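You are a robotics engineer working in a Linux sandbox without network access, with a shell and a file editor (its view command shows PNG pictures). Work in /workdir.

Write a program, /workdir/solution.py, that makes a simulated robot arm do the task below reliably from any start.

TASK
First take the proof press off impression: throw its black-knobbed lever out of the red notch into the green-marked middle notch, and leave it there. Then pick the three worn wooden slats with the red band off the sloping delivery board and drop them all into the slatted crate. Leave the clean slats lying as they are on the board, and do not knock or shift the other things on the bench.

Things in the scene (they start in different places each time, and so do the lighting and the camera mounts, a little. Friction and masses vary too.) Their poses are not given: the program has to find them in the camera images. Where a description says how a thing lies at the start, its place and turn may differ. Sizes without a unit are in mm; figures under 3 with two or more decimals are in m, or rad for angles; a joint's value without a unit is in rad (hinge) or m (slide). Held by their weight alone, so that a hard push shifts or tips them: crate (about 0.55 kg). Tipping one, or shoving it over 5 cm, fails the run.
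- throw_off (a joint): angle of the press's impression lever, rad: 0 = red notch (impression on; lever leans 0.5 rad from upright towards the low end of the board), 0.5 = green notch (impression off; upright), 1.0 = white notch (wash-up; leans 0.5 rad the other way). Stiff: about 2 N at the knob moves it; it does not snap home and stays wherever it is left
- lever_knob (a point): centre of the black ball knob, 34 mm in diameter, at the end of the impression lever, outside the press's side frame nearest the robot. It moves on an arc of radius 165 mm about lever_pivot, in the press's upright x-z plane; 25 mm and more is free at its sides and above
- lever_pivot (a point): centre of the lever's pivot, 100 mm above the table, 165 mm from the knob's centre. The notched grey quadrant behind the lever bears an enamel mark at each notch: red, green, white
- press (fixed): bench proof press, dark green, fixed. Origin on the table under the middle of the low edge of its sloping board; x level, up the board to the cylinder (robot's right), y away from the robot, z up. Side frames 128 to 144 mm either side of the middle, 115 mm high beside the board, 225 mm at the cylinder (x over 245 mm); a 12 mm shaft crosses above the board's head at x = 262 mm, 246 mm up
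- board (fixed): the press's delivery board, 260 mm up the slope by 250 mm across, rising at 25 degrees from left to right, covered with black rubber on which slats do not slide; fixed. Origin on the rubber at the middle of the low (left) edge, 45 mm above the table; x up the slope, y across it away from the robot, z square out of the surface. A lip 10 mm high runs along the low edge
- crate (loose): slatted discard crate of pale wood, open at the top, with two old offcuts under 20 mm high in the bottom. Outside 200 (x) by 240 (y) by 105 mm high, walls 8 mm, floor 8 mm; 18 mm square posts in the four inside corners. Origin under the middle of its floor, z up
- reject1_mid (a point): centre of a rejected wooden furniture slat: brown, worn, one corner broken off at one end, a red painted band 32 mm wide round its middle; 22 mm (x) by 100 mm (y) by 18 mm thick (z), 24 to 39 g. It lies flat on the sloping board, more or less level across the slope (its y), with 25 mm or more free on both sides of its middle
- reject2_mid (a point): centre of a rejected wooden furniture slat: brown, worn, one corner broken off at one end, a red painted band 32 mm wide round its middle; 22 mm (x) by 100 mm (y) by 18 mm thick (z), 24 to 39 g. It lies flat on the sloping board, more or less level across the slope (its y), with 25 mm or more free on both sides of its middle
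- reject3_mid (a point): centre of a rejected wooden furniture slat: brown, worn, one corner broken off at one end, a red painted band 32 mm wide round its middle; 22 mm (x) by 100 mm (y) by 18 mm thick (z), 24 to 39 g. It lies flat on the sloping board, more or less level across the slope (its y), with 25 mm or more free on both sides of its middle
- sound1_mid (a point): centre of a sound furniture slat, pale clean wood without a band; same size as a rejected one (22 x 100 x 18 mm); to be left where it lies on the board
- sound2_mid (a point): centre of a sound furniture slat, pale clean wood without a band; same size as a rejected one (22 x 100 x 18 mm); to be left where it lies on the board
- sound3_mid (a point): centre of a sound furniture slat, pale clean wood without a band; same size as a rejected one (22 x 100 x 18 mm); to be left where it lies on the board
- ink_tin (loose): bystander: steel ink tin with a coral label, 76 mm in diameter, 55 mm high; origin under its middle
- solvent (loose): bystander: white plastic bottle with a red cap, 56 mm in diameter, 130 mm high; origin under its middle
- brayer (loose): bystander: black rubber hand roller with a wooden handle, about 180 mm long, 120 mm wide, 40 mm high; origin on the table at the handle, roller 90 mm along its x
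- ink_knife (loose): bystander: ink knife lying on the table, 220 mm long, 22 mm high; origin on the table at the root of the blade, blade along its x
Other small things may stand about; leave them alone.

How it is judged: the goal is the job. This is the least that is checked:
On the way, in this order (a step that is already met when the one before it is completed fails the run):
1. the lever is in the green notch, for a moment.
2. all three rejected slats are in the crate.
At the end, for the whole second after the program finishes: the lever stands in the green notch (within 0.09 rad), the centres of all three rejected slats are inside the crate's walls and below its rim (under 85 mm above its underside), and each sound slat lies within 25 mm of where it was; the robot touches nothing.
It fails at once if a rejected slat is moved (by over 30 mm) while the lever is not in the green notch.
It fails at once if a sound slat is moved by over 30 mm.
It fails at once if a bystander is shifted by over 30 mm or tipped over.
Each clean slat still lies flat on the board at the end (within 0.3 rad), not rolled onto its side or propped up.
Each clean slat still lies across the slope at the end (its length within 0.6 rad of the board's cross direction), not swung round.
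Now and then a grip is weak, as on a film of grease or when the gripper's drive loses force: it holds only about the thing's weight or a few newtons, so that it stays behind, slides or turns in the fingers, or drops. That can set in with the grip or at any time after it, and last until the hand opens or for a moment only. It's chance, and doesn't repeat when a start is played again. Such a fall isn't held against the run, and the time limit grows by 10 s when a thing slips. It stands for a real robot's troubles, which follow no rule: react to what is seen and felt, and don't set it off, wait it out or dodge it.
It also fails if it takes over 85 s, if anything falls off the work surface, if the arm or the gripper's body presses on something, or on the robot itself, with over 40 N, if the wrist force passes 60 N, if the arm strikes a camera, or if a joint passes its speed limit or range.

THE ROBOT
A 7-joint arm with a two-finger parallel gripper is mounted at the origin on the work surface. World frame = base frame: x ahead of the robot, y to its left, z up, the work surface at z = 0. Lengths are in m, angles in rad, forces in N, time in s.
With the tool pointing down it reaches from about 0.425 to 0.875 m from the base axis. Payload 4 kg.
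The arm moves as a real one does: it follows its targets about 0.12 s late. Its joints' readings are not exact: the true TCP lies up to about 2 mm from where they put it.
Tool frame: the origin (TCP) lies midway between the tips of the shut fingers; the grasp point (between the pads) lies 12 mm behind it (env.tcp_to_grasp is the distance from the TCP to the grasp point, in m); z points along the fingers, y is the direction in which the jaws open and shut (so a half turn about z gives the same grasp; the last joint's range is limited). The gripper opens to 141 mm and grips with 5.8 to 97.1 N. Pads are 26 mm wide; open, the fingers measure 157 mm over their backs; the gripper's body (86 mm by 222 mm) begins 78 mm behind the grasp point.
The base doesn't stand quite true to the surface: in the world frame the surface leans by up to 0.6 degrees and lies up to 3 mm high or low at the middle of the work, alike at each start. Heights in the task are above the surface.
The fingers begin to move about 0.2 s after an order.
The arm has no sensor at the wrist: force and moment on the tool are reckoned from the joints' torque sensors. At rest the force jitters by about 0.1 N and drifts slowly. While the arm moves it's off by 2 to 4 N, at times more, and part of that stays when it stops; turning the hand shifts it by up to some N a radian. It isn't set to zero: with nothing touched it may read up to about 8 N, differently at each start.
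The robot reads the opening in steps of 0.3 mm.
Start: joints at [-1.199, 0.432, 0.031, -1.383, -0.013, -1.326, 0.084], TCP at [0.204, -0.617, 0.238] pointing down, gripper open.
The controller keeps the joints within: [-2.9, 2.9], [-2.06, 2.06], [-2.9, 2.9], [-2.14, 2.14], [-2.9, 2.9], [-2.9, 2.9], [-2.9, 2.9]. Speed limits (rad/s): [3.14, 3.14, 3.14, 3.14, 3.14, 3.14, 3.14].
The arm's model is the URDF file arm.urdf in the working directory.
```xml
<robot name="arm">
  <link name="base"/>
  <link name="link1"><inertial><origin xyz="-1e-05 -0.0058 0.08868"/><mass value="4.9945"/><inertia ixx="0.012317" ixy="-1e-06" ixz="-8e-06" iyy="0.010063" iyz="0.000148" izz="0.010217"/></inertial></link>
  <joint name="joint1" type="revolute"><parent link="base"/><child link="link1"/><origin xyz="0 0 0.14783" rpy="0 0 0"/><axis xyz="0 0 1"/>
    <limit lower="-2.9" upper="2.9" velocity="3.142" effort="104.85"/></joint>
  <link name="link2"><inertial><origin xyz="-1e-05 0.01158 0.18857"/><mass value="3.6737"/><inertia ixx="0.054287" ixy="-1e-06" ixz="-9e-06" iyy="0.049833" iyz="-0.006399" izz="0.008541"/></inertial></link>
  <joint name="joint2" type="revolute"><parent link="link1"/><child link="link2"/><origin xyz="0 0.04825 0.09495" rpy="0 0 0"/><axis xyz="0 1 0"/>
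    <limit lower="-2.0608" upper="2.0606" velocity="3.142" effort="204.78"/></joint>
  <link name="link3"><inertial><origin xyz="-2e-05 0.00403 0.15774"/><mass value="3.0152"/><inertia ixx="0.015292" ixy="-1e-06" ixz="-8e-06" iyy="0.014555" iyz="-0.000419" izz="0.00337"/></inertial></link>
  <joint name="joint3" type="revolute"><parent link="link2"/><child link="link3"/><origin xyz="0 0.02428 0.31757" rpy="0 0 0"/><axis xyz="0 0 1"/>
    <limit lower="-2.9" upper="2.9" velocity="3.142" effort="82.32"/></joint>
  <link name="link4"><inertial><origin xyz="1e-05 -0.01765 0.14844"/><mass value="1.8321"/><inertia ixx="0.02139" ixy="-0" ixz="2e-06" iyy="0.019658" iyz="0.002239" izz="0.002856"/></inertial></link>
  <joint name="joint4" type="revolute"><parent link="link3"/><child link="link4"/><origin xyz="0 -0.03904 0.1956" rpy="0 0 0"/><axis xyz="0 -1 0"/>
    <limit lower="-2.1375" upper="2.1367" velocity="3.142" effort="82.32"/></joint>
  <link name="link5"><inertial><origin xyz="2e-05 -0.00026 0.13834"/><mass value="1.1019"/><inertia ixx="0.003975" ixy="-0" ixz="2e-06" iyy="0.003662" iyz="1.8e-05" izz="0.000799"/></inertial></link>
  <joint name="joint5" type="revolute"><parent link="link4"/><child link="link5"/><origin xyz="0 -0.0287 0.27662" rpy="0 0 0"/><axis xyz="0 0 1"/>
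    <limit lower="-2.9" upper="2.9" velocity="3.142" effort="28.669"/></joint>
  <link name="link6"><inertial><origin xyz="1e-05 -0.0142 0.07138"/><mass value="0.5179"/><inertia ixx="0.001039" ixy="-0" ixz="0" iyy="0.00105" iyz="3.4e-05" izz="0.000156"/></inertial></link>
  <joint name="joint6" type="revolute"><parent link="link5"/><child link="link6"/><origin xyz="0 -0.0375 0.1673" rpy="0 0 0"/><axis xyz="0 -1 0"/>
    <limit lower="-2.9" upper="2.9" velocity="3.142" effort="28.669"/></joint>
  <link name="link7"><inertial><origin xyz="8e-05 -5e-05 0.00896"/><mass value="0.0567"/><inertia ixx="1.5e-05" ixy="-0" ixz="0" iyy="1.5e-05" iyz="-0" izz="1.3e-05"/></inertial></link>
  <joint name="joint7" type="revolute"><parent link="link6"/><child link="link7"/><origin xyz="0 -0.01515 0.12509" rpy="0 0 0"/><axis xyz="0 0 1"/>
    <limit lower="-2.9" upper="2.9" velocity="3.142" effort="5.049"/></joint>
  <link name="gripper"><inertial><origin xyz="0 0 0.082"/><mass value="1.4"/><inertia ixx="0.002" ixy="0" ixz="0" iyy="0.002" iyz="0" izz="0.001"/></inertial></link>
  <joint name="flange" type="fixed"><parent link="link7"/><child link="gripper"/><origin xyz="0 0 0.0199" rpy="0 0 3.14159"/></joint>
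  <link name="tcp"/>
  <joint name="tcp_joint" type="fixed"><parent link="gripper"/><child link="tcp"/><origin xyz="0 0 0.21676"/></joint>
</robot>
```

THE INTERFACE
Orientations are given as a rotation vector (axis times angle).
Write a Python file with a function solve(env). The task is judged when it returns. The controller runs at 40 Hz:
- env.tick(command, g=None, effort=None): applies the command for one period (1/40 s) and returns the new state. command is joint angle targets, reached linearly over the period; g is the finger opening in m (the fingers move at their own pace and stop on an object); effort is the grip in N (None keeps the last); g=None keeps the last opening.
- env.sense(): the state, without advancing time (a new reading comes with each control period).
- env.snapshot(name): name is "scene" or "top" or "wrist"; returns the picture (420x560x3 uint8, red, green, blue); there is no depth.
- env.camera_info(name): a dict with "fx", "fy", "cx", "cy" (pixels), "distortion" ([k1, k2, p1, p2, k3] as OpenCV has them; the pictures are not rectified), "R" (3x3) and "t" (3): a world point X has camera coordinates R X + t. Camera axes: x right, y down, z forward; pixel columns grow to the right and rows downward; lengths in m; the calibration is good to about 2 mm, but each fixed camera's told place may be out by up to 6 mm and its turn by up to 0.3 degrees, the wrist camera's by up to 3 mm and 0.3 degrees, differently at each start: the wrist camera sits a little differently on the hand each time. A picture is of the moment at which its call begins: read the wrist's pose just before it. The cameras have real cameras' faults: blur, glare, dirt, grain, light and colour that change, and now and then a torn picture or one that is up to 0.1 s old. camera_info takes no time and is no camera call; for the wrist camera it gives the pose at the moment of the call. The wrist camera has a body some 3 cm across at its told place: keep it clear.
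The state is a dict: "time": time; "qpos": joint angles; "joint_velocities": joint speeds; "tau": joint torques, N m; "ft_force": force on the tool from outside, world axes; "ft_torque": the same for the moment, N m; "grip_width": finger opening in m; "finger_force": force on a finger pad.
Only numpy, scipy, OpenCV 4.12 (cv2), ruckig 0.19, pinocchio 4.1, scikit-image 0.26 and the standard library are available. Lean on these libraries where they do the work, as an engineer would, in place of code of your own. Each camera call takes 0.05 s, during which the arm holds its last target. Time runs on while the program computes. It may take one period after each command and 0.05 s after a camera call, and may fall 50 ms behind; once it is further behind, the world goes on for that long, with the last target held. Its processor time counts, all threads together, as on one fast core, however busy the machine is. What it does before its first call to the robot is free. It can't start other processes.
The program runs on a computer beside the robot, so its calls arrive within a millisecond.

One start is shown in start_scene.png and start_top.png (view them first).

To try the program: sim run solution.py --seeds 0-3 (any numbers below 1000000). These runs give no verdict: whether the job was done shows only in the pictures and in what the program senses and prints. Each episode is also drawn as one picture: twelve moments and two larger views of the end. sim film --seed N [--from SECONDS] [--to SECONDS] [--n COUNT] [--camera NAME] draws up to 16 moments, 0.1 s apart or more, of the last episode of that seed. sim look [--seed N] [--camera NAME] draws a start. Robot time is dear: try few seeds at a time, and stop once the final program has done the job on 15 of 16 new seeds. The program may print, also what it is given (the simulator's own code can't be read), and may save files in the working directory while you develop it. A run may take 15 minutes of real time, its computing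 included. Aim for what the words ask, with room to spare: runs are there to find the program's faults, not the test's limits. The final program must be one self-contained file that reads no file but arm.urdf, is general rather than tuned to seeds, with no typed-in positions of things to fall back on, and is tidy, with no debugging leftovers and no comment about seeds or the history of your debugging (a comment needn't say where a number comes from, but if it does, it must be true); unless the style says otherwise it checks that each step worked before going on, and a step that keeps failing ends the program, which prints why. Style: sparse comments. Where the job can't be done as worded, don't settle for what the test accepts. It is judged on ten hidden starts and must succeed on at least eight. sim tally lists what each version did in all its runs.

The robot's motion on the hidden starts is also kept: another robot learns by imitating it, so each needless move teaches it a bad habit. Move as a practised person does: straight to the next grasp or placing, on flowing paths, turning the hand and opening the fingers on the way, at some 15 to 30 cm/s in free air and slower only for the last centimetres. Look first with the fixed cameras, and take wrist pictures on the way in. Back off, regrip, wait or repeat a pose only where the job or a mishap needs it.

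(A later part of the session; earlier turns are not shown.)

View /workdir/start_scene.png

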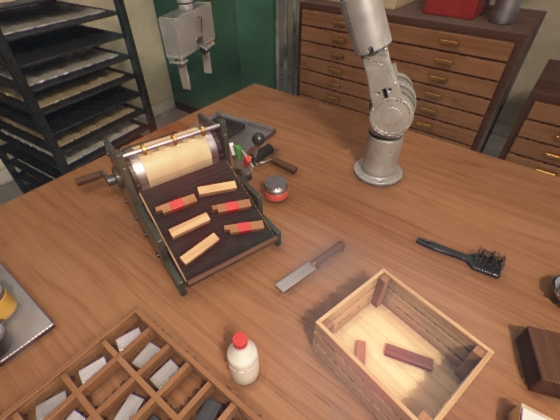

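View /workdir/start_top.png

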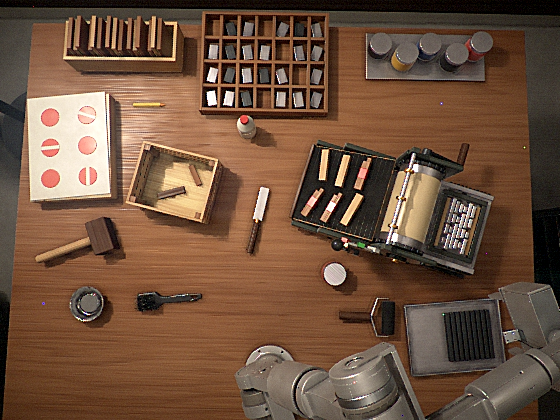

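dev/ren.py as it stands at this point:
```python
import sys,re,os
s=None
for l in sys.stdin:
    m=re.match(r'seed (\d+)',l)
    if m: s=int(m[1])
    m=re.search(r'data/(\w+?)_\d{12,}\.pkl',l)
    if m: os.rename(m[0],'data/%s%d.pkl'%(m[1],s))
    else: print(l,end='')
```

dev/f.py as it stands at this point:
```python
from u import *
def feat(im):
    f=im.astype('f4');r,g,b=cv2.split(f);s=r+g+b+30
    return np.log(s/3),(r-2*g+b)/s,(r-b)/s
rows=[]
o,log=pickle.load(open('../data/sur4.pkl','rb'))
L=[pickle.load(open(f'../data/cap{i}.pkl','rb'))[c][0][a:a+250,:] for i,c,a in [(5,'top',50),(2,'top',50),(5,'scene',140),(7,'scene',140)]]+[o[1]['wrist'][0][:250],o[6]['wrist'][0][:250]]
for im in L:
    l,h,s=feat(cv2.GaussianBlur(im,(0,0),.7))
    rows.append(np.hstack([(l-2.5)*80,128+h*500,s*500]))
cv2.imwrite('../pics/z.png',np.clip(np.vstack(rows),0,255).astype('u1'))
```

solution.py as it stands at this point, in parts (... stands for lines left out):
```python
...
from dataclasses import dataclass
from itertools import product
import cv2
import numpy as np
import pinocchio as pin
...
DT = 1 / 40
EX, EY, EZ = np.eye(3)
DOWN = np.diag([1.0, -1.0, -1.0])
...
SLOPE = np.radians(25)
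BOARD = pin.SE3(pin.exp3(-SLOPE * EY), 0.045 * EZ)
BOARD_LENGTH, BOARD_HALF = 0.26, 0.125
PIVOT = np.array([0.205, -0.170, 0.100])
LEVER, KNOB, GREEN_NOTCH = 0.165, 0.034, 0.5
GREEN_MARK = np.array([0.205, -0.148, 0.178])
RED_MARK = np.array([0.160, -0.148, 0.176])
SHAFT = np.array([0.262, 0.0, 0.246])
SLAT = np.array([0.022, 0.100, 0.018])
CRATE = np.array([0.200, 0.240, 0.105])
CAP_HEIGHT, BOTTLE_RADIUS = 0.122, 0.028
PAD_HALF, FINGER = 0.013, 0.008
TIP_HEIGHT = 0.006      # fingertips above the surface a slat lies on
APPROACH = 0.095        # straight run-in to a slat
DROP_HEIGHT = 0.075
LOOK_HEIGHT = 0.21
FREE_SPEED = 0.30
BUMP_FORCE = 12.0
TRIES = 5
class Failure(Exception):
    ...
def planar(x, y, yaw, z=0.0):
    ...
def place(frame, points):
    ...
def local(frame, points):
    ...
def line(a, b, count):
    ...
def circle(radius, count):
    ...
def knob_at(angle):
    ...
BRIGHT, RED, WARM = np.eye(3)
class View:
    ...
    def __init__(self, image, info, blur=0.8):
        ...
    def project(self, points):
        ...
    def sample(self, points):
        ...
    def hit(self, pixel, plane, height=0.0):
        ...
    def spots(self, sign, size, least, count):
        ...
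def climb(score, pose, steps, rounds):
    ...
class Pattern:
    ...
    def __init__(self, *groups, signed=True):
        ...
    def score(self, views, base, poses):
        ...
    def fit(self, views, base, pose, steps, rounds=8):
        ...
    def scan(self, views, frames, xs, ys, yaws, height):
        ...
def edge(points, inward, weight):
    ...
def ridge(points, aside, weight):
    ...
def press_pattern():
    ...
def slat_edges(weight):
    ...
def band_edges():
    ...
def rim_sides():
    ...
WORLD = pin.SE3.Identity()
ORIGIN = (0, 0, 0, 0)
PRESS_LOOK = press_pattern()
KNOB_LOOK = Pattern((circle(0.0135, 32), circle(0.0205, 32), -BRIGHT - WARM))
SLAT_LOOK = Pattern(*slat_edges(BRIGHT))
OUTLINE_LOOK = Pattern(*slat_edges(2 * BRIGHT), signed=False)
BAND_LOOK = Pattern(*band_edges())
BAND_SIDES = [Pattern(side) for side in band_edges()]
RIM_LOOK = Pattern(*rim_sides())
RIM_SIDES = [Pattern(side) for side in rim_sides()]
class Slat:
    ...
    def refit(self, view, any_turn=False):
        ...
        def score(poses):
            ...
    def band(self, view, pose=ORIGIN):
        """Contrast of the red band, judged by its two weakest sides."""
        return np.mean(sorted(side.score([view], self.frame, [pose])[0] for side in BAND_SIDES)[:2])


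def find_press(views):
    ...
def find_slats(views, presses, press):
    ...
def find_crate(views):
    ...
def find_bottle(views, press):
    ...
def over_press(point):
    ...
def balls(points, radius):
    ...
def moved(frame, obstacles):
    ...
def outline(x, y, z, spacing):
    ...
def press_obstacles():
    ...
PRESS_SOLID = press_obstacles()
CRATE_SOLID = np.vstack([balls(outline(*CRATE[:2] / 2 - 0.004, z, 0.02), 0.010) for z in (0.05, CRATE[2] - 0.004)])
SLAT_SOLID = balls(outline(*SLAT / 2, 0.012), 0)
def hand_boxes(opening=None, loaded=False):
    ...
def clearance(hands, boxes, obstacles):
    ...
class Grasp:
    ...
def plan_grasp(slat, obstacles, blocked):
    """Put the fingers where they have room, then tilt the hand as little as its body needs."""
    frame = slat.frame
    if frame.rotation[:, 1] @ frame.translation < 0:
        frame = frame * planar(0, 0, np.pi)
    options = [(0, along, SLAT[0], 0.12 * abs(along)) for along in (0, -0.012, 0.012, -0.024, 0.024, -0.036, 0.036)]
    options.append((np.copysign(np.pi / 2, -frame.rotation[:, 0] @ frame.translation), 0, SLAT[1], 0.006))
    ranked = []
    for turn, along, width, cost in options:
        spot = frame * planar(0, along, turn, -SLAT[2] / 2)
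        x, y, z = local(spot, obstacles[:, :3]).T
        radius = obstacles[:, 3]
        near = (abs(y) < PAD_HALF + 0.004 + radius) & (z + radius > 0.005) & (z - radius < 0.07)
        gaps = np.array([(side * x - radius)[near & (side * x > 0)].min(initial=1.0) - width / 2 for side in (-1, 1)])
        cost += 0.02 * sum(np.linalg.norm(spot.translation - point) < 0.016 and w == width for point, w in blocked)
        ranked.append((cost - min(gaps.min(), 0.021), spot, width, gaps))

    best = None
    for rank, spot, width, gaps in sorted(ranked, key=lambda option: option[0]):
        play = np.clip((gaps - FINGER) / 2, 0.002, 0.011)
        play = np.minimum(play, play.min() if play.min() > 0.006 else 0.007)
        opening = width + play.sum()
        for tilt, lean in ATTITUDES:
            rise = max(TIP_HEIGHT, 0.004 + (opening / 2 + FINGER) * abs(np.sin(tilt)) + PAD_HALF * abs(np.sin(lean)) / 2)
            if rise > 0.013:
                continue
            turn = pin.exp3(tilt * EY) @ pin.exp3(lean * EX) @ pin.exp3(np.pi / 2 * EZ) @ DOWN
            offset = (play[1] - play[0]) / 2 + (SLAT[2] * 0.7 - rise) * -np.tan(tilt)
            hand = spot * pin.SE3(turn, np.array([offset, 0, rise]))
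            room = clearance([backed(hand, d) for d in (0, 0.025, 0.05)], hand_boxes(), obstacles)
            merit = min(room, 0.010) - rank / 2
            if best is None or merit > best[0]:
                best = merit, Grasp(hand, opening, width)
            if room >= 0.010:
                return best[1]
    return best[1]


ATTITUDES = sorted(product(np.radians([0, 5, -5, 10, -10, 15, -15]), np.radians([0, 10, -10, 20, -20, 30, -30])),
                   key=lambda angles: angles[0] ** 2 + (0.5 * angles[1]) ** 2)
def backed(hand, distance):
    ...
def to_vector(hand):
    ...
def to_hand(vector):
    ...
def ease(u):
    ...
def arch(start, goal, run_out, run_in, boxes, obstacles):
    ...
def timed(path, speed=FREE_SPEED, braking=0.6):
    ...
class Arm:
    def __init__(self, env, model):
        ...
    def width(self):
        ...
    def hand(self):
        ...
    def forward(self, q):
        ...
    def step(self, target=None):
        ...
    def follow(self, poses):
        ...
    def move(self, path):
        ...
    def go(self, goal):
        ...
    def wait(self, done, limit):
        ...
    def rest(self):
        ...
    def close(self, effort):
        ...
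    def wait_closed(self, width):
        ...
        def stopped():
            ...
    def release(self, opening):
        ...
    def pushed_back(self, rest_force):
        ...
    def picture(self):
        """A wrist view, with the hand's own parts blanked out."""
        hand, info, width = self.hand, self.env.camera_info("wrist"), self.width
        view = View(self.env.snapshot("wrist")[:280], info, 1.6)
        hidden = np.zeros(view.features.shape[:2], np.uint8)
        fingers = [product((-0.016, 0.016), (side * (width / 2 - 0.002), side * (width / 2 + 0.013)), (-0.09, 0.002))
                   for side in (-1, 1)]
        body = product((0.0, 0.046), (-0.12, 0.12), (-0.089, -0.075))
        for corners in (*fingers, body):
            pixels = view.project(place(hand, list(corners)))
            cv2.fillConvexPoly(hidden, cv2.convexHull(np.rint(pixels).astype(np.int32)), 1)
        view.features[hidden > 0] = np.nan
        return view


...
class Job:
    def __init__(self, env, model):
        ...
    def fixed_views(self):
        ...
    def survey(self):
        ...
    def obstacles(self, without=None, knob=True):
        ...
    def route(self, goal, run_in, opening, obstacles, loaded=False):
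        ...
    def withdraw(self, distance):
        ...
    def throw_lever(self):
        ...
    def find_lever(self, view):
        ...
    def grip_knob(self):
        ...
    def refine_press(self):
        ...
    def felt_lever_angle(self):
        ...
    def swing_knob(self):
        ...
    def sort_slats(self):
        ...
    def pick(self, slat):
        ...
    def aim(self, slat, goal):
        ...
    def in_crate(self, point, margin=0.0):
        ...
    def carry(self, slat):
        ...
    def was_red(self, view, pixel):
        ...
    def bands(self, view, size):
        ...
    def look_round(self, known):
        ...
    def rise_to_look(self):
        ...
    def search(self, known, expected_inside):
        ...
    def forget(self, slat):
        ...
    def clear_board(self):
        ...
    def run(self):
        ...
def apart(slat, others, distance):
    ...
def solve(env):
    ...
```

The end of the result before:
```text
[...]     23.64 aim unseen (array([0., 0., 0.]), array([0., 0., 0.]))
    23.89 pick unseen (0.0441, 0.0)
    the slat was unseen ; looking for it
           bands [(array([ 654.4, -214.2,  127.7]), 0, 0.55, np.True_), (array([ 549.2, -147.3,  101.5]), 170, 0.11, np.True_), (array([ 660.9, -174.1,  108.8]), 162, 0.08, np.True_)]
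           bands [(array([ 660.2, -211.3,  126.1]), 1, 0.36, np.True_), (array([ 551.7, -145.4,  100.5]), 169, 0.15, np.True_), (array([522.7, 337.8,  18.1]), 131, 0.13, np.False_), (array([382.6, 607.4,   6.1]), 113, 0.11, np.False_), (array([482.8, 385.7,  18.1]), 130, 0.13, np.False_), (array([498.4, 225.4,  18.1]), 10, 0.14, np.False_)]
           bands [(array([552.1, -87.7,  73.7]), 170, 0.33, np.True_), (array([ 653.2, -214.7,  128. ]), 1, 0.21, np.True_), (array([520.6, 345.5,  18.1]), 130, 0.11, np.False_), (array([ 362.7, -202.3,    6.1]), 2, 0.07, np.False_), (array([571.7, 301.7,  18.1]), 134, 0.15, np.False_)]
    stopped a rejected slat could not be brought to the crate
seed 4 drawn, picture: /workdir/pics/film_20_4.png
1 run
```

```bash
cd /workdir/dev; cat > w.py <<'E'
import pickle,cv2,numpy as np,sys
ims=[]
for s in sys.argv[1].split(','):
    r=pickle.load(open(f'../data/run{s}.pkl','rb'))
    P=[p for p in r['pics'] if p[0]=='wrist']
    if len(sys.argv)>2: P=eval('P['+sys.argv[2]+']')
    for n,i,st,im in P:
        a=np.ascontiguousarray(im[40:290,60:500]);cv2.putText(a,'%s %.2f'%(s,st['time']),(5,20),0,.6,(255,255,0),1);ims.append(a)
while len(ims)%4: ims.append(ims[0]*0)
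cv2.imwrite('../pics/z.png',np.vstack([np.hstack(ims[k:k+4]) for k in range(0,len(ims),4)])[...,::-1])
E
python3 w.py 4 :8
```

View /workdir/pics/z.png

View /workdir/pics/film_20_4.png

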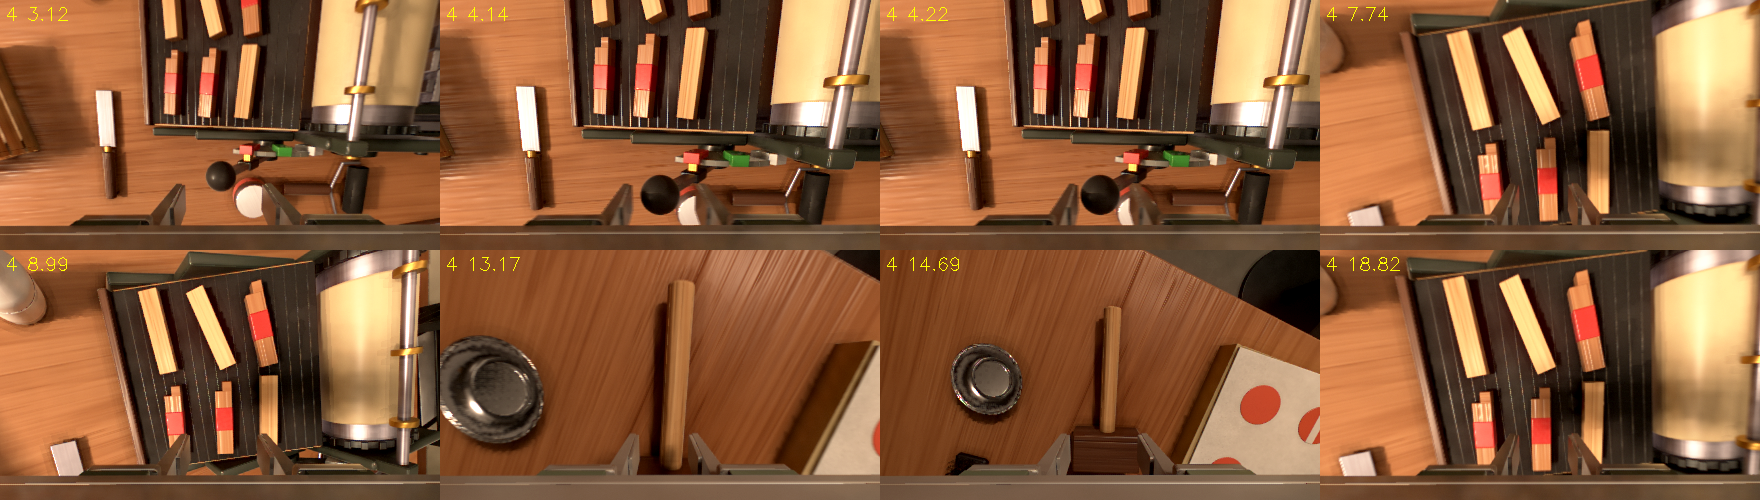

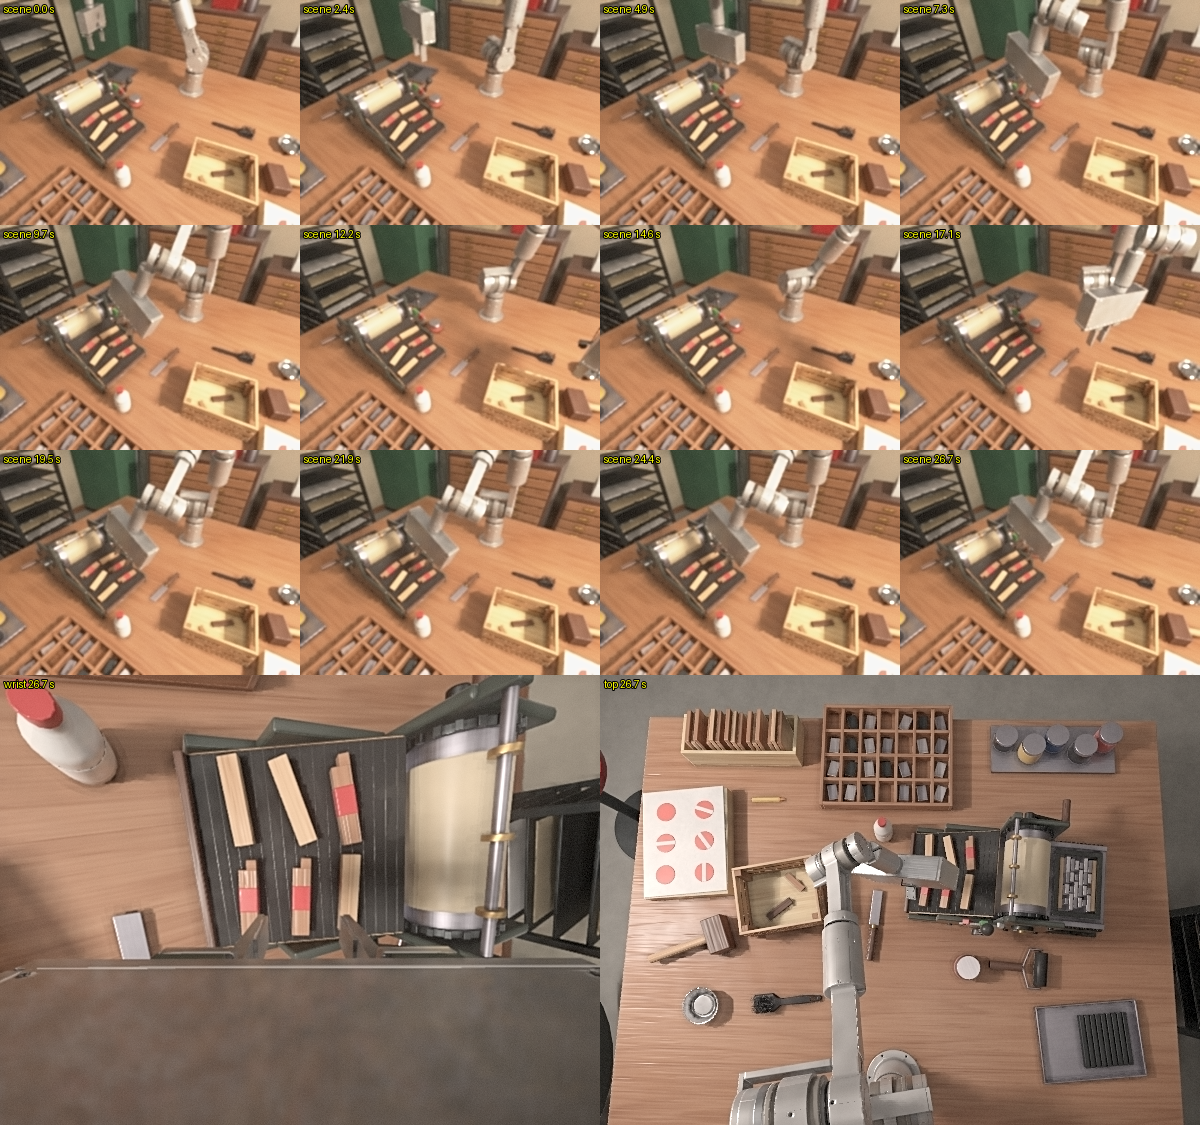

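```bash
cd /workdir; python3 - <<'E'
s=open('solution.py').read()
s=s.replace("product((0.0, 0.046), (-0.12, 0.12), (-0.089, -0.075))","product((-0.04, 0.014), (-0.16, 0.16), (-0.09, -0.066))")
s=s.replace("product((-0.016, 0.016), (side * (width / 2 - 0.002)","product((-0.014, 0.014), (side * (width / 2 - 0.002)")
s=s.replace('''        """Contrast of the red band, judged by its two weakest sides."""
        return np.mean(sorted(side.score([view], self.frame, [pose])[0] for side in BAND_SIDES)[:2])''','''        """Contrast of the red band on its weakest side."""
        return min(side.score([view], self.frame, [pose])[0] for side in BAND_SIDES)''')
s=s.replace("room >= 0.010","room >= 0.012").replace("min(room, 0.010)","min(room, 0.012)")
open('solution.py','w').write(s)
E
sim run dev/wrap.py --seeds 4 | python3 dev/ren.py;sim run dev/wrap.py --seeds 9 | python3 dev/ren.py; cd dev; python3 w.py 4,9
```

View /workdir/pics/z.png

```text
seed 4: ran (28.12 s, 0.35 s of it while the program computed)
  peaks (forces smoothed over 0.04 s; joint_speed as a share of its limit): {'wrist_N': 14.45, 'joint_speed': 0.42}
  printed:
     0.00 survey None [612.6 -46.7   0. ]
     4.29 refine_press None (array([619.1, -48.6,   1.3]), [array([ 5. , -4.3,  1.3]), array([6.1, 3.5, 1.3])], [-0.23, -0.14, -0.12, 0.21, 0.39, 0.51])
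     4.37 grip_knob True (array([6.3, 2.9, 0. ]), 0.0333, array([ 123.6, -169.1,  231.9]))
     5.59 swing_knob True (np.float64(0.478), 0.0333)
     7.74 aim None (array([-3.3,  0. , -0. ]), array([0. , 0.2, 1. ]))
     8.97 pick held (0.0219, 24.87541437149048)
    11.72 carry True 
    13.84 aim None (array([-5. ,  0.3, -0. ]), array([-0. , -0.3, -1.2]))
    15.12 pick held (0.0219, 24.783723950386047)
    17.82 carry True 
    20.59 aim None (array([-1.6, -2.9, -0. ]), array([-0. , -0.1, -0.4]))
    21.87 pick held (0.0217, 24.853587448596954)
    25.19 carry True 
           bands [(array([533.6, 306.2,  22.3]), 168, 0.44, np.False_), (array([547. , 355.5,  22.3]), 14, 0.53, np.False_), (array([526.7, 401. ,  22.3]), 5, 0.48, np.False_)]
           bands [(array([543.5, 306.5,  22.3]), 172, 0.46, np.False_), (array([558. , 356.5,  22.3]), 12, 0.38, np.False_), (array([530.5, 397.3,  22.3]), 59, 0.18, np.False_), (array([488.2, 380.4,  22.3]), 170, 0.16, np.False_)]
           bands [(array([524.8, 308.5,  22.3]), 170, 0.43, np.False_), (array([516.4, 402.6,  22.3]), 4, 0.31, np.False_), (array([537.3, 356.9,  22.3]), 8, 0.34, np.False_)]
    done: lever at 0.48 rad, 3 slats let go in the crate, 4 seen in it
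seed 4 drawn, picture: /workdir/pics/film_21_4.png
1 run
seed 9: ran (25.52 s, 0.34 s of it while the program computed)
  peaks (forces smoothed over 0.04 s; joint_speed as a share of its limit): {'wrist_N': 16.03, 'joint_speed': 0.32}
  printed:
     0.00 survey None [575.4  28.8   0. ]
     4.48 refine_press None (array([576.2,  25.7,   2.6]), [array([-3.6, -2.7,  2.6]), array([ 3.7, -4.4,  2.6])], [-0.08, -0.08, -0.07, 0.15, 0.21, 0.27])
     4.56 grip_knob True (array([-2.7, -2. ,  0. ]), 0.0333, array([ 126.8, -171.3,  230.7]))
     5.76 swing_knob True (np.float64(0.473), 0.0333)
     8.03 aim None (array([-2.4, -2. ,  0. ]), array([ 0. , -0.1, -0.6]))
     9.28 pick held (0.0217, 24.93377387523651)
    11.71 carry True 
    13.38 aim None (array([ 0. , -1.6,  0.3]), array([ 0. , -0.3, -1.1]))
    14.66 pick held (0.0219, 24.648047381381275)
    16.81 carry True 
    18.81 aim None (array([-2.3, -1.8, -0. ]), array([ 0. , -0.2, -1. ]))
    20.08 pick held (0.0217, 24.994271099567413)
    22.58 carry True 
           bands [(array([507. , 207.6,  23.6]), 36, 0.1, np.False_), (array([524.6, 251.5,  23.6]), 7, 0.49, np.False_), (array([530.1, 286.6,  23.6]), 6, 0.4, np.False_)]
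           bands [(array([511.3, 209.1,  23.6]), 23, 0.25, np.False_), (array([ 147.8, -641.4,   11.6]), 162, 0.11, np.False_), (array([837.6, 235.3,  11.6]), 85, 0.13, np.False_)]
           bands [(array([522.9, 283.4,  23.6]), 7, 0.35, np.False_), (array([517.4, 249. ,  23.6]), 8, 0.3, np.False_), (array([502.5, 205.5,  23.6]), 21, 0.19, np.False_)]
    done: lever at 0.47 rad, 3 slats let go in the crate, 3 seen in it
seed 9 drawn, picture: /workdir/pics/film_22_9.png
1 run
```

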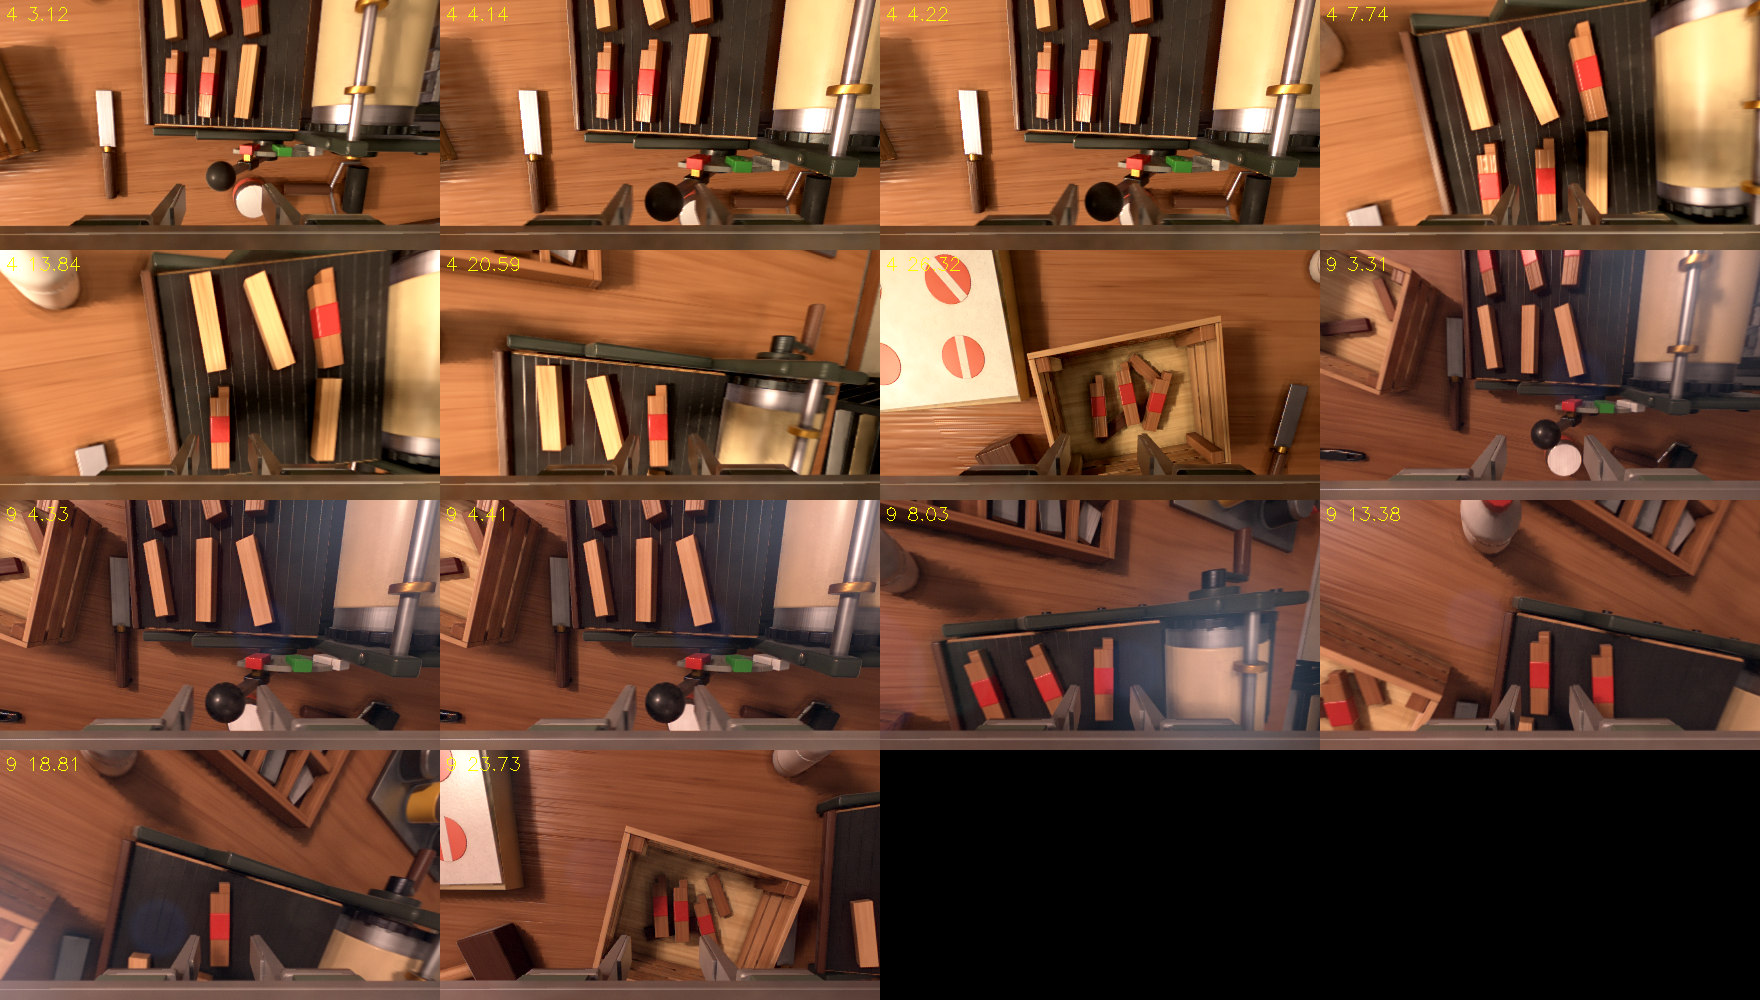

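```bash
cd /workdir/dev; cat > l.py <<'E'
import sys;sys.path.insert(0,'..')
from solution import *
import pickle
np.set_printoptions(precision=1,suppress=True,linewidth=200)
m=pin.buildModelFromUrdf('../arm.urdf');D=m.createData();F=m.getFrameId('tcp')
def fk(q): pin.framesForwardKinematics(m,D,q);return D.oMf[F].copy()
if __name__=='__main__':
  r=pickle.load(open(f'../data/run{sys.argv[1]}.pkl','rb'));P=r['press'];last=None
  for k,(q,g,s) in enumerate(r['log']):
    a=fk(s['qpos']).translation;v=0 if last is None else np.linalg.norm(a-last[0])/(s['time']-last[1]);last=a,s['time']
    if float(sys.argv[2])<s['time']<float(sys.argv[3]) and k%int(sys.argv[4])==0: print('%.3f'%s['time'],local(P,fk(q).translation)*1e3,local(P,a)*1e3,'v%.2f'%v,'g %.0f %.1f ff %.1f'%(g*1e3,s['grip_width']*1e3,s['finger_force']),P.rotation.T@s['ft_force'])
E
python3 l.py 9 2.8 12.2 3
```

```text
2.858 [ 142.9 -180.4  316.7] [ 154.9 -190.4  317.2] v0.16 g 68 68.1 ff 0.0 [-1.2 -1.9 -2.1]
2.933 [ 134.6 -174.6  315. ] [ 144.8 -184.4  317.2] v0.15 g 68 68.1 ff 0.0 [-1.6 -1.8 -2.1]
3.008 [ 128.5 -170.4  311.9] [ 135.5 -179.2  317.1] v0.14 g 68 68.1 ff 0.0 [-1.6 -2.7 -1.3]
3.083 [ 125.6 -168.4  307.3] [ 128.1 -174.1  315.9] v0.12 g 68 68.1 ff 0.0 [-2.2 -3.1 -1.5]
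3.158 [ 125.4 -168.3  299.6] [ 123.6 -168.8  311.8] v0.10 g 68 68.1 ff 0.0 [-2.1 -1.  -1.4]
3.233 [ 125.4 -168.3  288.6] [ 123.4 -166.6  304.7] v0.11 g 68 68.1 ff 0.0 [-2.6 -2.  -0.1]
3.308 [ 125.4 -168.3  277.7] [ 124.  -167.2  294.4] v0.15 g 68 68.1 ff 0.0 [-1.1 -3.2 -4.2]
3.433 [ 125.7 -168.9  268. ] [ 124.4 -168.5  279.7] v0.08 g 68 68.1 ff 0.0 [-1.2 -2.3 -1.5]
3.508 [ 126.4 -170.2  259.4] [ 125.1 -168.8  272. ] v0.11 g 68 68.1 ff 0.0 [-2.2 -1.2 -0.2]
3.583 [ 126.8 -171.2  251.9] [ 125.9 -169.7  263.4] v0.11 g 68 68.1 ff 0.0 [-1.5 -2.2 -1. ]
3.658 [ 126.9 -171.3  245.6] [ 126.6 -170.9  255.5] v0.10 g 68 68.1 ff 0.0 [-1.8 -3.  -2. ]
3.733 [ 126.9 -171.3  240.4] [ 126.8 -171.7  248.6] v0.09 g 68 68.1 ff 0.0 [-0.3 -2.2 -2.1]
3.808 [ 126.9 -171.3  236.3] [ 126.8 -171.8  242.9] v0.07 g 68 68.1 ff 0.0 [-1.7 -1.9 -3.6]
3.883 [ 126.9 -171.3  233.3] [ 126.8 -171.6  238.3] v0.06 g 68 68.1 ff 0.0 [-1.  -1.8 -2.1]
3.958 [ 126.9 -171.3  231.4] [ 126.8 -171.5  234.8] v0.04 g 68 68.1 ff 0.0 [-2.3 -2.2 -1. ]
4.033 [ 126.9 -171.3  230.7] [ 126.8 -171.4  232.5] v0.03 g 0 68.1 ff 0.0 [-4.3 -1.7 -1.6]
4.108 [ 126.9 -171.3  230.7] [ 126.8 -171.4  231.3] v0.01 g 0 68.1 ff 0.0 [-3.1 -1.2 -3.6]
4.183 [ 126.9 -171.3  230.7] [ 126.9 -171.3  230.9] v0.00 g 0 68.1 ff 0.0 [-2.7 -2.1 -3.4]
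4.258 [ 126.9 -171.3  230.7] [ 126.9 -171.3  230.8] v0.00 g 0 65.0 ff 0.0 [-2.5 -2.2 -2.7]
4.333 [ 126.9 -171.3  230.7] [ 126.9 -171.2  230.7] v0.00 g 0 56.0 ff 0.0 [-2.7 -2.4 -2.5]
4.508 [ 126.9 -171.3  230.7] [ 126.8 -171.3  230.7] v0.00 g 0 33.3 ff 15.0 [-2.7 -2.  -1.6]
4.583 [ 126.9 -171.3  230.7] [ 126.8 -171.3  230.7] v0.00 g 0 33.3 ff 15.0 [-2.8 -2.2 -1.2]
4.658 [ 128.5 -171.3  231.5] [ 126.8 -171.3  230.7] v0.00 g 0 33.3 ff 15.0 [-3.1 -2.2  0.3]
4.733 [ 133.8 -171.3  234.2] [ 126.9 -171.3  230.7] v0.00 g 0 33.3 ff 15.0 [-6.9 -0.6  2.4]
4.808 [ 143.  -171.3  238.3] [ 128.9 -171.3  231.8] v0.05 g 0 33.3 ff 15.0 [-9.8  0.5 -1.4]
4.883 [ 153.6 -171.3  242.1] [ 134.  -171.2  234.8] v0.10 g 0 33.3 ff 15.0 [-12.2  -1.1   5.4]
4.958 [ 164.4 -171.3  245.3] [ 142.5 -170.9  239.4] v0.14 g 0 33.3 ff 15.0 [-15.1  -4.5  12. ]
5.033 [ 175.3 -171.3  247.7] [ 153.4 -170.7  242.5] v0.15 g 0 33.3 ff 15.0 [-10.1  -2.4   3.6]
5.108 [ 185.6 -171.3  249.2] [ 164.5 -170.5  245.1] v0.15 g 0 33.3 ff 15.0 [-9.4 -1.5  4.2]
5.183 [ 193.8 -171.3  250. ] [ 175.3 -170.4  246.9] v0.14 g 0 33.3 ff 15.0 [-8.7 -1.5  4.7]
5.258 [ 199.8 -171.3  250.3] [ 184.5 -170.3  248. ] v0.12 g 0 33.3 ff 15.0 [-7.7 -1.7  3.3]
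5.333 [ 203.5 -171.3  250.4] [ 191.8 -170.3  248.5] v0.09 g 0 33.3 ff 15.0 [-6.4 -0.5  2.3]
5.408 [ 205.  -171.3  250.4] [ 196.7 -170.3  248.7] v0.06 g 0 33.3 ff 15.0 [-6.8  0.6  2.7]
5.483 [ 205.1 -171.3  250.4] [ 199.4 -170.3  248.8] v0.03 g 0 33.3 ff 15.0 [-5.5 -0.5  1.6]
5.558 [ 205.1 -171.3  250.4] [ 200.3 -170.3  248.8] v0.01 g 0 33.3 ff 15.0 [-6.  -0.8  2. ]
5.633 [ 205.1 -171.3  250.4] [ 200.5 -170.3  248.8] v0.00 g 0 33.3 ff 15.0 [-7.2 -1.   2.6]
5.708 [ 205.1 -171.3  250.4] [ 200.5 -170.3  248.8] v0.00 g 0 33.3 ff 15.0 [-7.1 -0.5  2.3]
5.783 [ 205.1 -171.3  250.4] [ 200.5 -170.3  248.8] v0.00 g 54 33.3 ff 15.0 [-7.  -0.3  2.3]
5.858 [ 205.1 -171.3  250.4] [ 200.5 -170.3  248.8] v0.00 g 54 33.3 ff 15.0 [-7.  -0.5  2.2]
5.933 [ 205.1 -171.3  250.4] [ 200.6 -170.3  248.8] v0.00 g 54 33.3 ff 15.0 [-7.  -0.5  2.2]
6.008 [ 205.1 -171.3  250.4] [ 202.  -170.6  248.7] v0.04 g 54 36.4 ff 0.1 [-2.7 -1.6 -2.1]
6.083 [ 205.1 -171.3  250.4] [ 204.7 -171.8  248.7] v0.03 g 54 45.4 ff 0.0 [-1.3 -2.3 -1.5]
6.158 [ 205.1 -171.3  250.6] [ 206.  -172.8  248.8] v0.02 g 44 52.1 ff 0.0 [-1.6 -2.2 -2.7]
6.233 [ 205.1 -171.3  253.7] [ 207.  -173.3  249.4] v0.02 g 44 53.7 ff 0.0 [-1.  -1.1 -3.7]
6.308 [ 205.1 -171.3  261.2] [ 207.4 -173.6  251.4] v0.04 g 44 53.9 ff 0.0 [ 0.3 -3.2 -4. ]
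6.383 [ 205.1 -171.3  273. ] [ 207.4 -173.4  256.1] v0.08 g 44 48.2 ff 0.0 [-1.5 -2.  -4.7]
6.458 [ 205.1 -171.3  284.9] [ 206.3 -173.9  265.8] v0.15 g 44 44.9 ff 0.0 [-2.  -2.8 -3.7]
6.533 [ 204.8 -170.8  292.9] [ 206.  -172.4  277.6] v0.15 g 44 44.1 ff 0.0 [-1.2 -4.  -1.6]
6.608 [ 202.2 -165.9  298.6] [ 205.3 -170.9  287.2] v0.12 g 44 44.1 ff 0.0 [-1.8 -2.2 -2.2]
6.683 [ 196.9 -156.   303. ] [ 205.5 -169.5  294.4] v0.09 g 44 44.1 ff 0.0 [-1.2 -2.6 -3.2]
6.758 [ 189.6 -142.   305.9] [ 205.2 -165.   299.9] v0.13 g 44 44.1 ff 0.0 [ 1.5 -4.9 -3.2]
6.833 [ 180.5 -124.3  307.2] [ 197.5 -153.1  304. ] v0.21 g 44 44.1 ff 0.0 [-1.4 -4.4 -4. ]
6.908 [ 171.1 -105.6  307.1] [ 189.5 -137.4  307.7] v0.26 g 44 44.1 ff 0.0 [ 0.1 -3.1 -1.6]
6.983 [161.9 -86.7 305.7] [ 180.3 -119.3  308.7] v0.28 g 44 44.1 ff 0.0 [-2.  -4.  -2.3]
7.058 [153.  -67.9 303.2] [ 170.7 -100.2  308.1] v0.29 g 44 44.1 ff 0.0 [-0.7 -3.6 -0.9]
7.133 [144.5 -49.1 299.5] [160.3 -80.3 306.2] v0.31 g 44 44.1 ff 0.0 [-1.4 -3.9 -1.8]
7.208 [136.6 -30.5 294.7] [149.3 -60.3 303.1] v0.31 g 44 44.1 ff 0.0 [-0.6 -3.8 -2.3]
7.283 [129.5 -12.9 288.8] [138.9 -40.5 298.8] v0.29 g 44 44.1 ff 0.0 [-1.6 -2.5 -2.6]
7.358 [123.5   3.7 281.8] [132.3 -22.1 293.6] v0.27 g 44 44.1 ff 0.0 [ 0.2 -3.5 -2.2]
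7.433 [118.7  19.  273.5] [125.5  -4.2 287. ] v0.27 g 44 44.1 ff 0.0 [-0.7 -1.2 -3. ]
7.508 [115.4  32.8 263.6] [119.5  12.  279.3] v0.25 g 44 44.1 ff 0.0 [-1.3 -2.7 -1.3]
7.583 [114.2  44.5 252.1] [113.9  27.2 269.9] v0.24 g 44 44.1 ff 0.0 [-1.6 -2.5 -1.4]
7.658 [115.4  53.  238.9] [111.2  40.  258.9] v0.22 g 44 44.1 ff 0.0 [-2.1 -2.8 -2.1]
7.733 [119.1  57.7 225.1] [110.9  49.9 246.4] v0.21 g 44 44.1 ff 0.0 [-1.3 -1.5 -2. ]
7.808 [124.6  58.8 212.1] [113.1  58.1 234.2] v0.19 g 44 44.1 ff 0.0 [-3.2 -1.4 -2.5]
7.883 [130.1  58.8 200.1] [117.9  61.7 221.8] v0.19 g 44 44.1 ff 0.0 [-2.7 -1.9 -2.2]
7.958 [135.3  58.8 189.1] [123.6  62.5 209.6] v0.17 g 44 44.1 ff 0.0 [-2.2 -2.2 -2.5]
8.033 [140.   58.8 179. ] [128.5  63.  198.3] v0.16 g 44 44.1 ff 0.0 [-1.5 -3.1 -4. ]
8.158 [143.9  58.3 169.6] [136.   62.  183.7] v0.10 g 44 44.1 ff 0.0 [-2.9 -3.4 -0.4]
8.233 [146.9  57.4 160.9] [139.8  61.6 175.9] v0.13 g 44 44.1 ff 0.0 [-2.1 -2.  -2.2]
8.308 [149.7  56.7 153.2] [143.   60.  166.5] v0.13 g 44 44.1 ff 0.0 [-1.1 -2.7 -3. ]
8.383 [152.6  56.6 146.7] [146.7  58.4 157.8] v0.12 g 44 44.1 ff 0.0 [-2.7 -2.8 -3.1]
8.458 [155.2  56.6 141.2] [150.3  57.5 150.4] v0.10 g 44 44.1 ff 0.0 [-1.1 -2.7 -3. ]
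8.533 [157.4  56.6 136.5] [153.5  57.1 144.2] v0.09 g 44 44.1 ff 0.0 [-1.2 -2.9 -3. ]
8.608 [159.1  56.6 132.8] [156.2  56.8 139. ] v0.07 g 44 44.1 ff 0.0 [-2.2 -2.8 -1.8]
8.683 [160.4  56.6 130.1] [158.3  56.7 134.8] v0.06 g 44 44.1 ff 0.0 [-1.8 -1.9 -2.4]
8.758 [161.3  56.6 128.2] [159.8  56.6 131.5] v0.04 g 44 44.1 ff 0.0 [-1.6 -2.  -2.9]
8.833 [161.7  56.6 127.2] [160.9  56.6 129.3] v0.03 g 44 44.1 ff 0.0 [-2.  -2.  -2.2]
8.908 [161.8  56.6 127.1] [161.7  56.5 127.9] v0.02 g 0 44.1 ff 0.0 [-1.4 -1.1 -3. ]
8.983 [161.8  56.6 127.1] [162.5  56.4 127.4] v0.01 g 0 44.1 ff 0.0 [-1.1 -1.4 -3.6]
9.058 [161.8  56.6 127.1] [163.   56.3 127.3] v0.00 g 0 43.1 ff 0.0 [-1.4 -2.3 -3.2]
9.133 [161.8  56.6 127.1] [163.   56.4 127.3] v0.00 g 0 35.3 ff 0.0 [-1.2 -2.4 -2.7]
9.208 [161.8  56.6 127.1] [162.7  56.5 127.3] v0.00 g 0 25.3 ff 0.0 [-1.4 -2.3 -1.7]
9.283 [161.8  56.6 127.1] [162.5  56.6 127.3] v0.00 g 0 21.7 ff 24.9 [-1.3 -2.4 -2.6]
9.358 [161.5  56.6 127.8] [162.3  56.6 127.2] v0.00 g 0 21.7 ff 24.9 [-2.  -2.3 -3. ]
9.433 [159.6  56.6 131.8] [162.   56.7 127.3] v0.01 g 0 21.7 ff 24.9 [-1.3 -2.2 -3. ]
9.508 [155.8  56.6 140. ] [160.8  55.2 127.3] v0.05 g 0 21.7 ff 24.9 [ 0.1 -0.6 -4.4]
9.583 [150.3  56.6 151.6] [159.1  52.5 131.7] v0.10 g 0 21.7 ff 24.9 [-1.5 -4.  -5.7]
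9.658 [145.   56.4 161.9] [157.6  52.4 142.8] v0.17 g 0 21.7 ff 24.9 [-0.9 -2.2 -3.1]
9.733 [135.8  54.7 169.5] [153.1  53.3 155.1] v0.18 g 0 21.7 ff 24.9 [-0.3 -2.4 -2.4]
9.808 [121.3  51.3 175.9] [142.9  53.7 164.5] v0.19 g 0 21.7 ff 24.9 [-0.2 -1.3 -3.2]
9.883 [102.4  46.3 181.3] [129.2  51.5 172. ] v0.23 g 0 21.7 ff 24.9 [-0.1 -1.5 -2.5]
9.958 [ 81.8  40.7 185.1] [111.4  48.5 178.8] v0.27 g 0 21.7 ff 24.9 [-0.1 -1.4 -3.5]
10.033 [ 61.1  35.  187.6] [ 91.3  45.6 184.9] v0.29 g 0 21.7 ff 24.9 [ 0.  -1.4 -2.5]
10.108 [ 40.3  29.1 189.1] [ 70.   40.6 188.5] v0.30 g 0 21.7 ff 24.9 [-1.1 -2.5 -1.1]
10.183 [ 19.5  23.1 189.8] [ 47.8  35.1 190.6] v0.31 g 0 21.7 ff 24.9 [-1.4 -0.3 -2.7]
10.258 [ -1.2  17.1 189.7] [ 24.8  29.5 191.8] v0.32 g 0 21.7 ff 24.9 [-1.8 -1.5 -2.4]
10.333 [-22.   11.1 188.9] [  3.8  23.4 192.1] v0.28 g 0 21.7 ff 24.9 [-0.1 -1.6 -3.6]
10.408 [-42.6   5.  187.3] [-16.6  17.2 191.6] v0.29 g 0 21.7 ff 24.9 [-1.3 -1.6 -2.4]
10.483 [-63.2  -1.  184.8] [-37.2  10.4 190.4] v0.29 g 0 21.7 ff 24.9 [-1.1 -1.5 -2.6]
10.558 [-83.6  -7.1 181.3] [-57.6   3.7 188.4] v0.29 g 0 21.7 ff 24.9 [-0.3 -2.8 -1.7]
10.633 [-103.9  -13.1  176.7] [-78.1  -2.4 185.4] v0.29 g 0 21.7 ff 24.9 [-0.2 -2.7 -2.7]
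10.708 [-123.7  -19.   170.6] [-98.5  -8.5 181.3] v0.29 g 0 21.7 ff 24.9 [ 0.6 -2.5 -2.8]
10.783 [-142.9  -24.8  162.3] [-118.5  -14.5  175.8] v0.29 g 0 21.7 ff 24.9 [-0.3 -2.4 -1.8]
10.858 [-160.1  -30.   151.4] [-138.   -20.3  168.5] v0.29 g 0 21.7 ff 24.9 [-0.8 -3.  -1.3]
10.933 [-171.8  -33.5  138.7] [-156.   -25.7  159.3] v0.27 g 0 21.7 ff 24.9 [-2.1 -2.5 -2.5]
11.008 [-177.5  -35.2  125.4] [-169.9  -29.9  149.5] v0.22 g 0 21.7 ff 24.9 [-1.1 -1.7 -1.4]
11.083 [-178.4  -35.5  110.5] [-179.4  -32.6  137.1] v0.21 g 0 21.7 ff 24.9 [-1.3 -4.1 -0.7]
11.158 [-178.4  -35.5   96.2] [-183.7  -33.6  123.1] v0.20 g 0 21.7 ff 24.9 [-1.8 -3.4 -0.6]
11.233 [-178.4  -35.5   85.3] [-184.4  -34.1  108.8] v0.19 g 0 21.7 ff 24.9 [-1.4 -2.1 -1.6]
11.308 [-178.4  -35.5   77.7] [-184.5  -34.3   96.5] v0.15 g 0 21.7 ff 24.9 [-1.6 -1.8 -2.9]
11.383 [-178.4  -35.5   73.5] [-184.2  -34.3   87. ] v0.12 g 44 21.7 ff 24.9 [-0.4 -3.1 -2.1]
11.458 [-178.4  -35.5   72.4] [-183.   -34.6   80. ] v0.08 g 44 21.7 ff 24.9 [-1.7 -2.2 -3.3]
11.533 [-178.4  -35.5   72.4] [-181.5  -34.9   76.2] v0.04 g 44 21.7 ff 24.9 [-1.3 -2.3 -3.2]
11.608 [-178.4  -35.5   72.4] [-180.5  -34.9   74.6] v0.02 g 44 24.8 ff 0.0 [-0.9 -2.4 -1.4]
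11.683 [-178.4  -35.5   72.4] [-179.8  -34.9   73.9] v0.01 g 44 33.8 ff 0.0 [-1.2 -2.7 -2.2]
11.758 [-178.4  -35.5   72.6] [-179.6  -35.1   73.4] v0.01 g 43 41.3 ff 0.0 [-1.1 -3.4 -2.7]
11.833 [-178.4  -35.5   75.6] [-179.   -35.2   73.2] v0.01 g 43 43.1 ff 0.0 [-1.7 -2.7 -2.8]
11.908 [-178.4  -35.5   83.1] [-178.4  -35.8   73.3] v0.02 g 43 43.6 ff 0.0 [-0.2 -2.  -2.7]
11.983 [-178.4  -35.5   95.1] [-177.4  -38.9   76.5] v0.09 g 43 43.1 ff 0.0 [-2.2 -1.5 -5. ]
12.058 [-178.4  -35.5  111.4] [-176.9  -39.7   86.7] v0.16 g 43 42.8 ff 0.0 [-1.2 -2.8 -4.8]
12.133 [-177.4  -34.9  128. ] [-177.3  -38.1  101.2] v0.21 g 43 42.8 ff 0.0 [-2.2 -2.7 -3.1]
```

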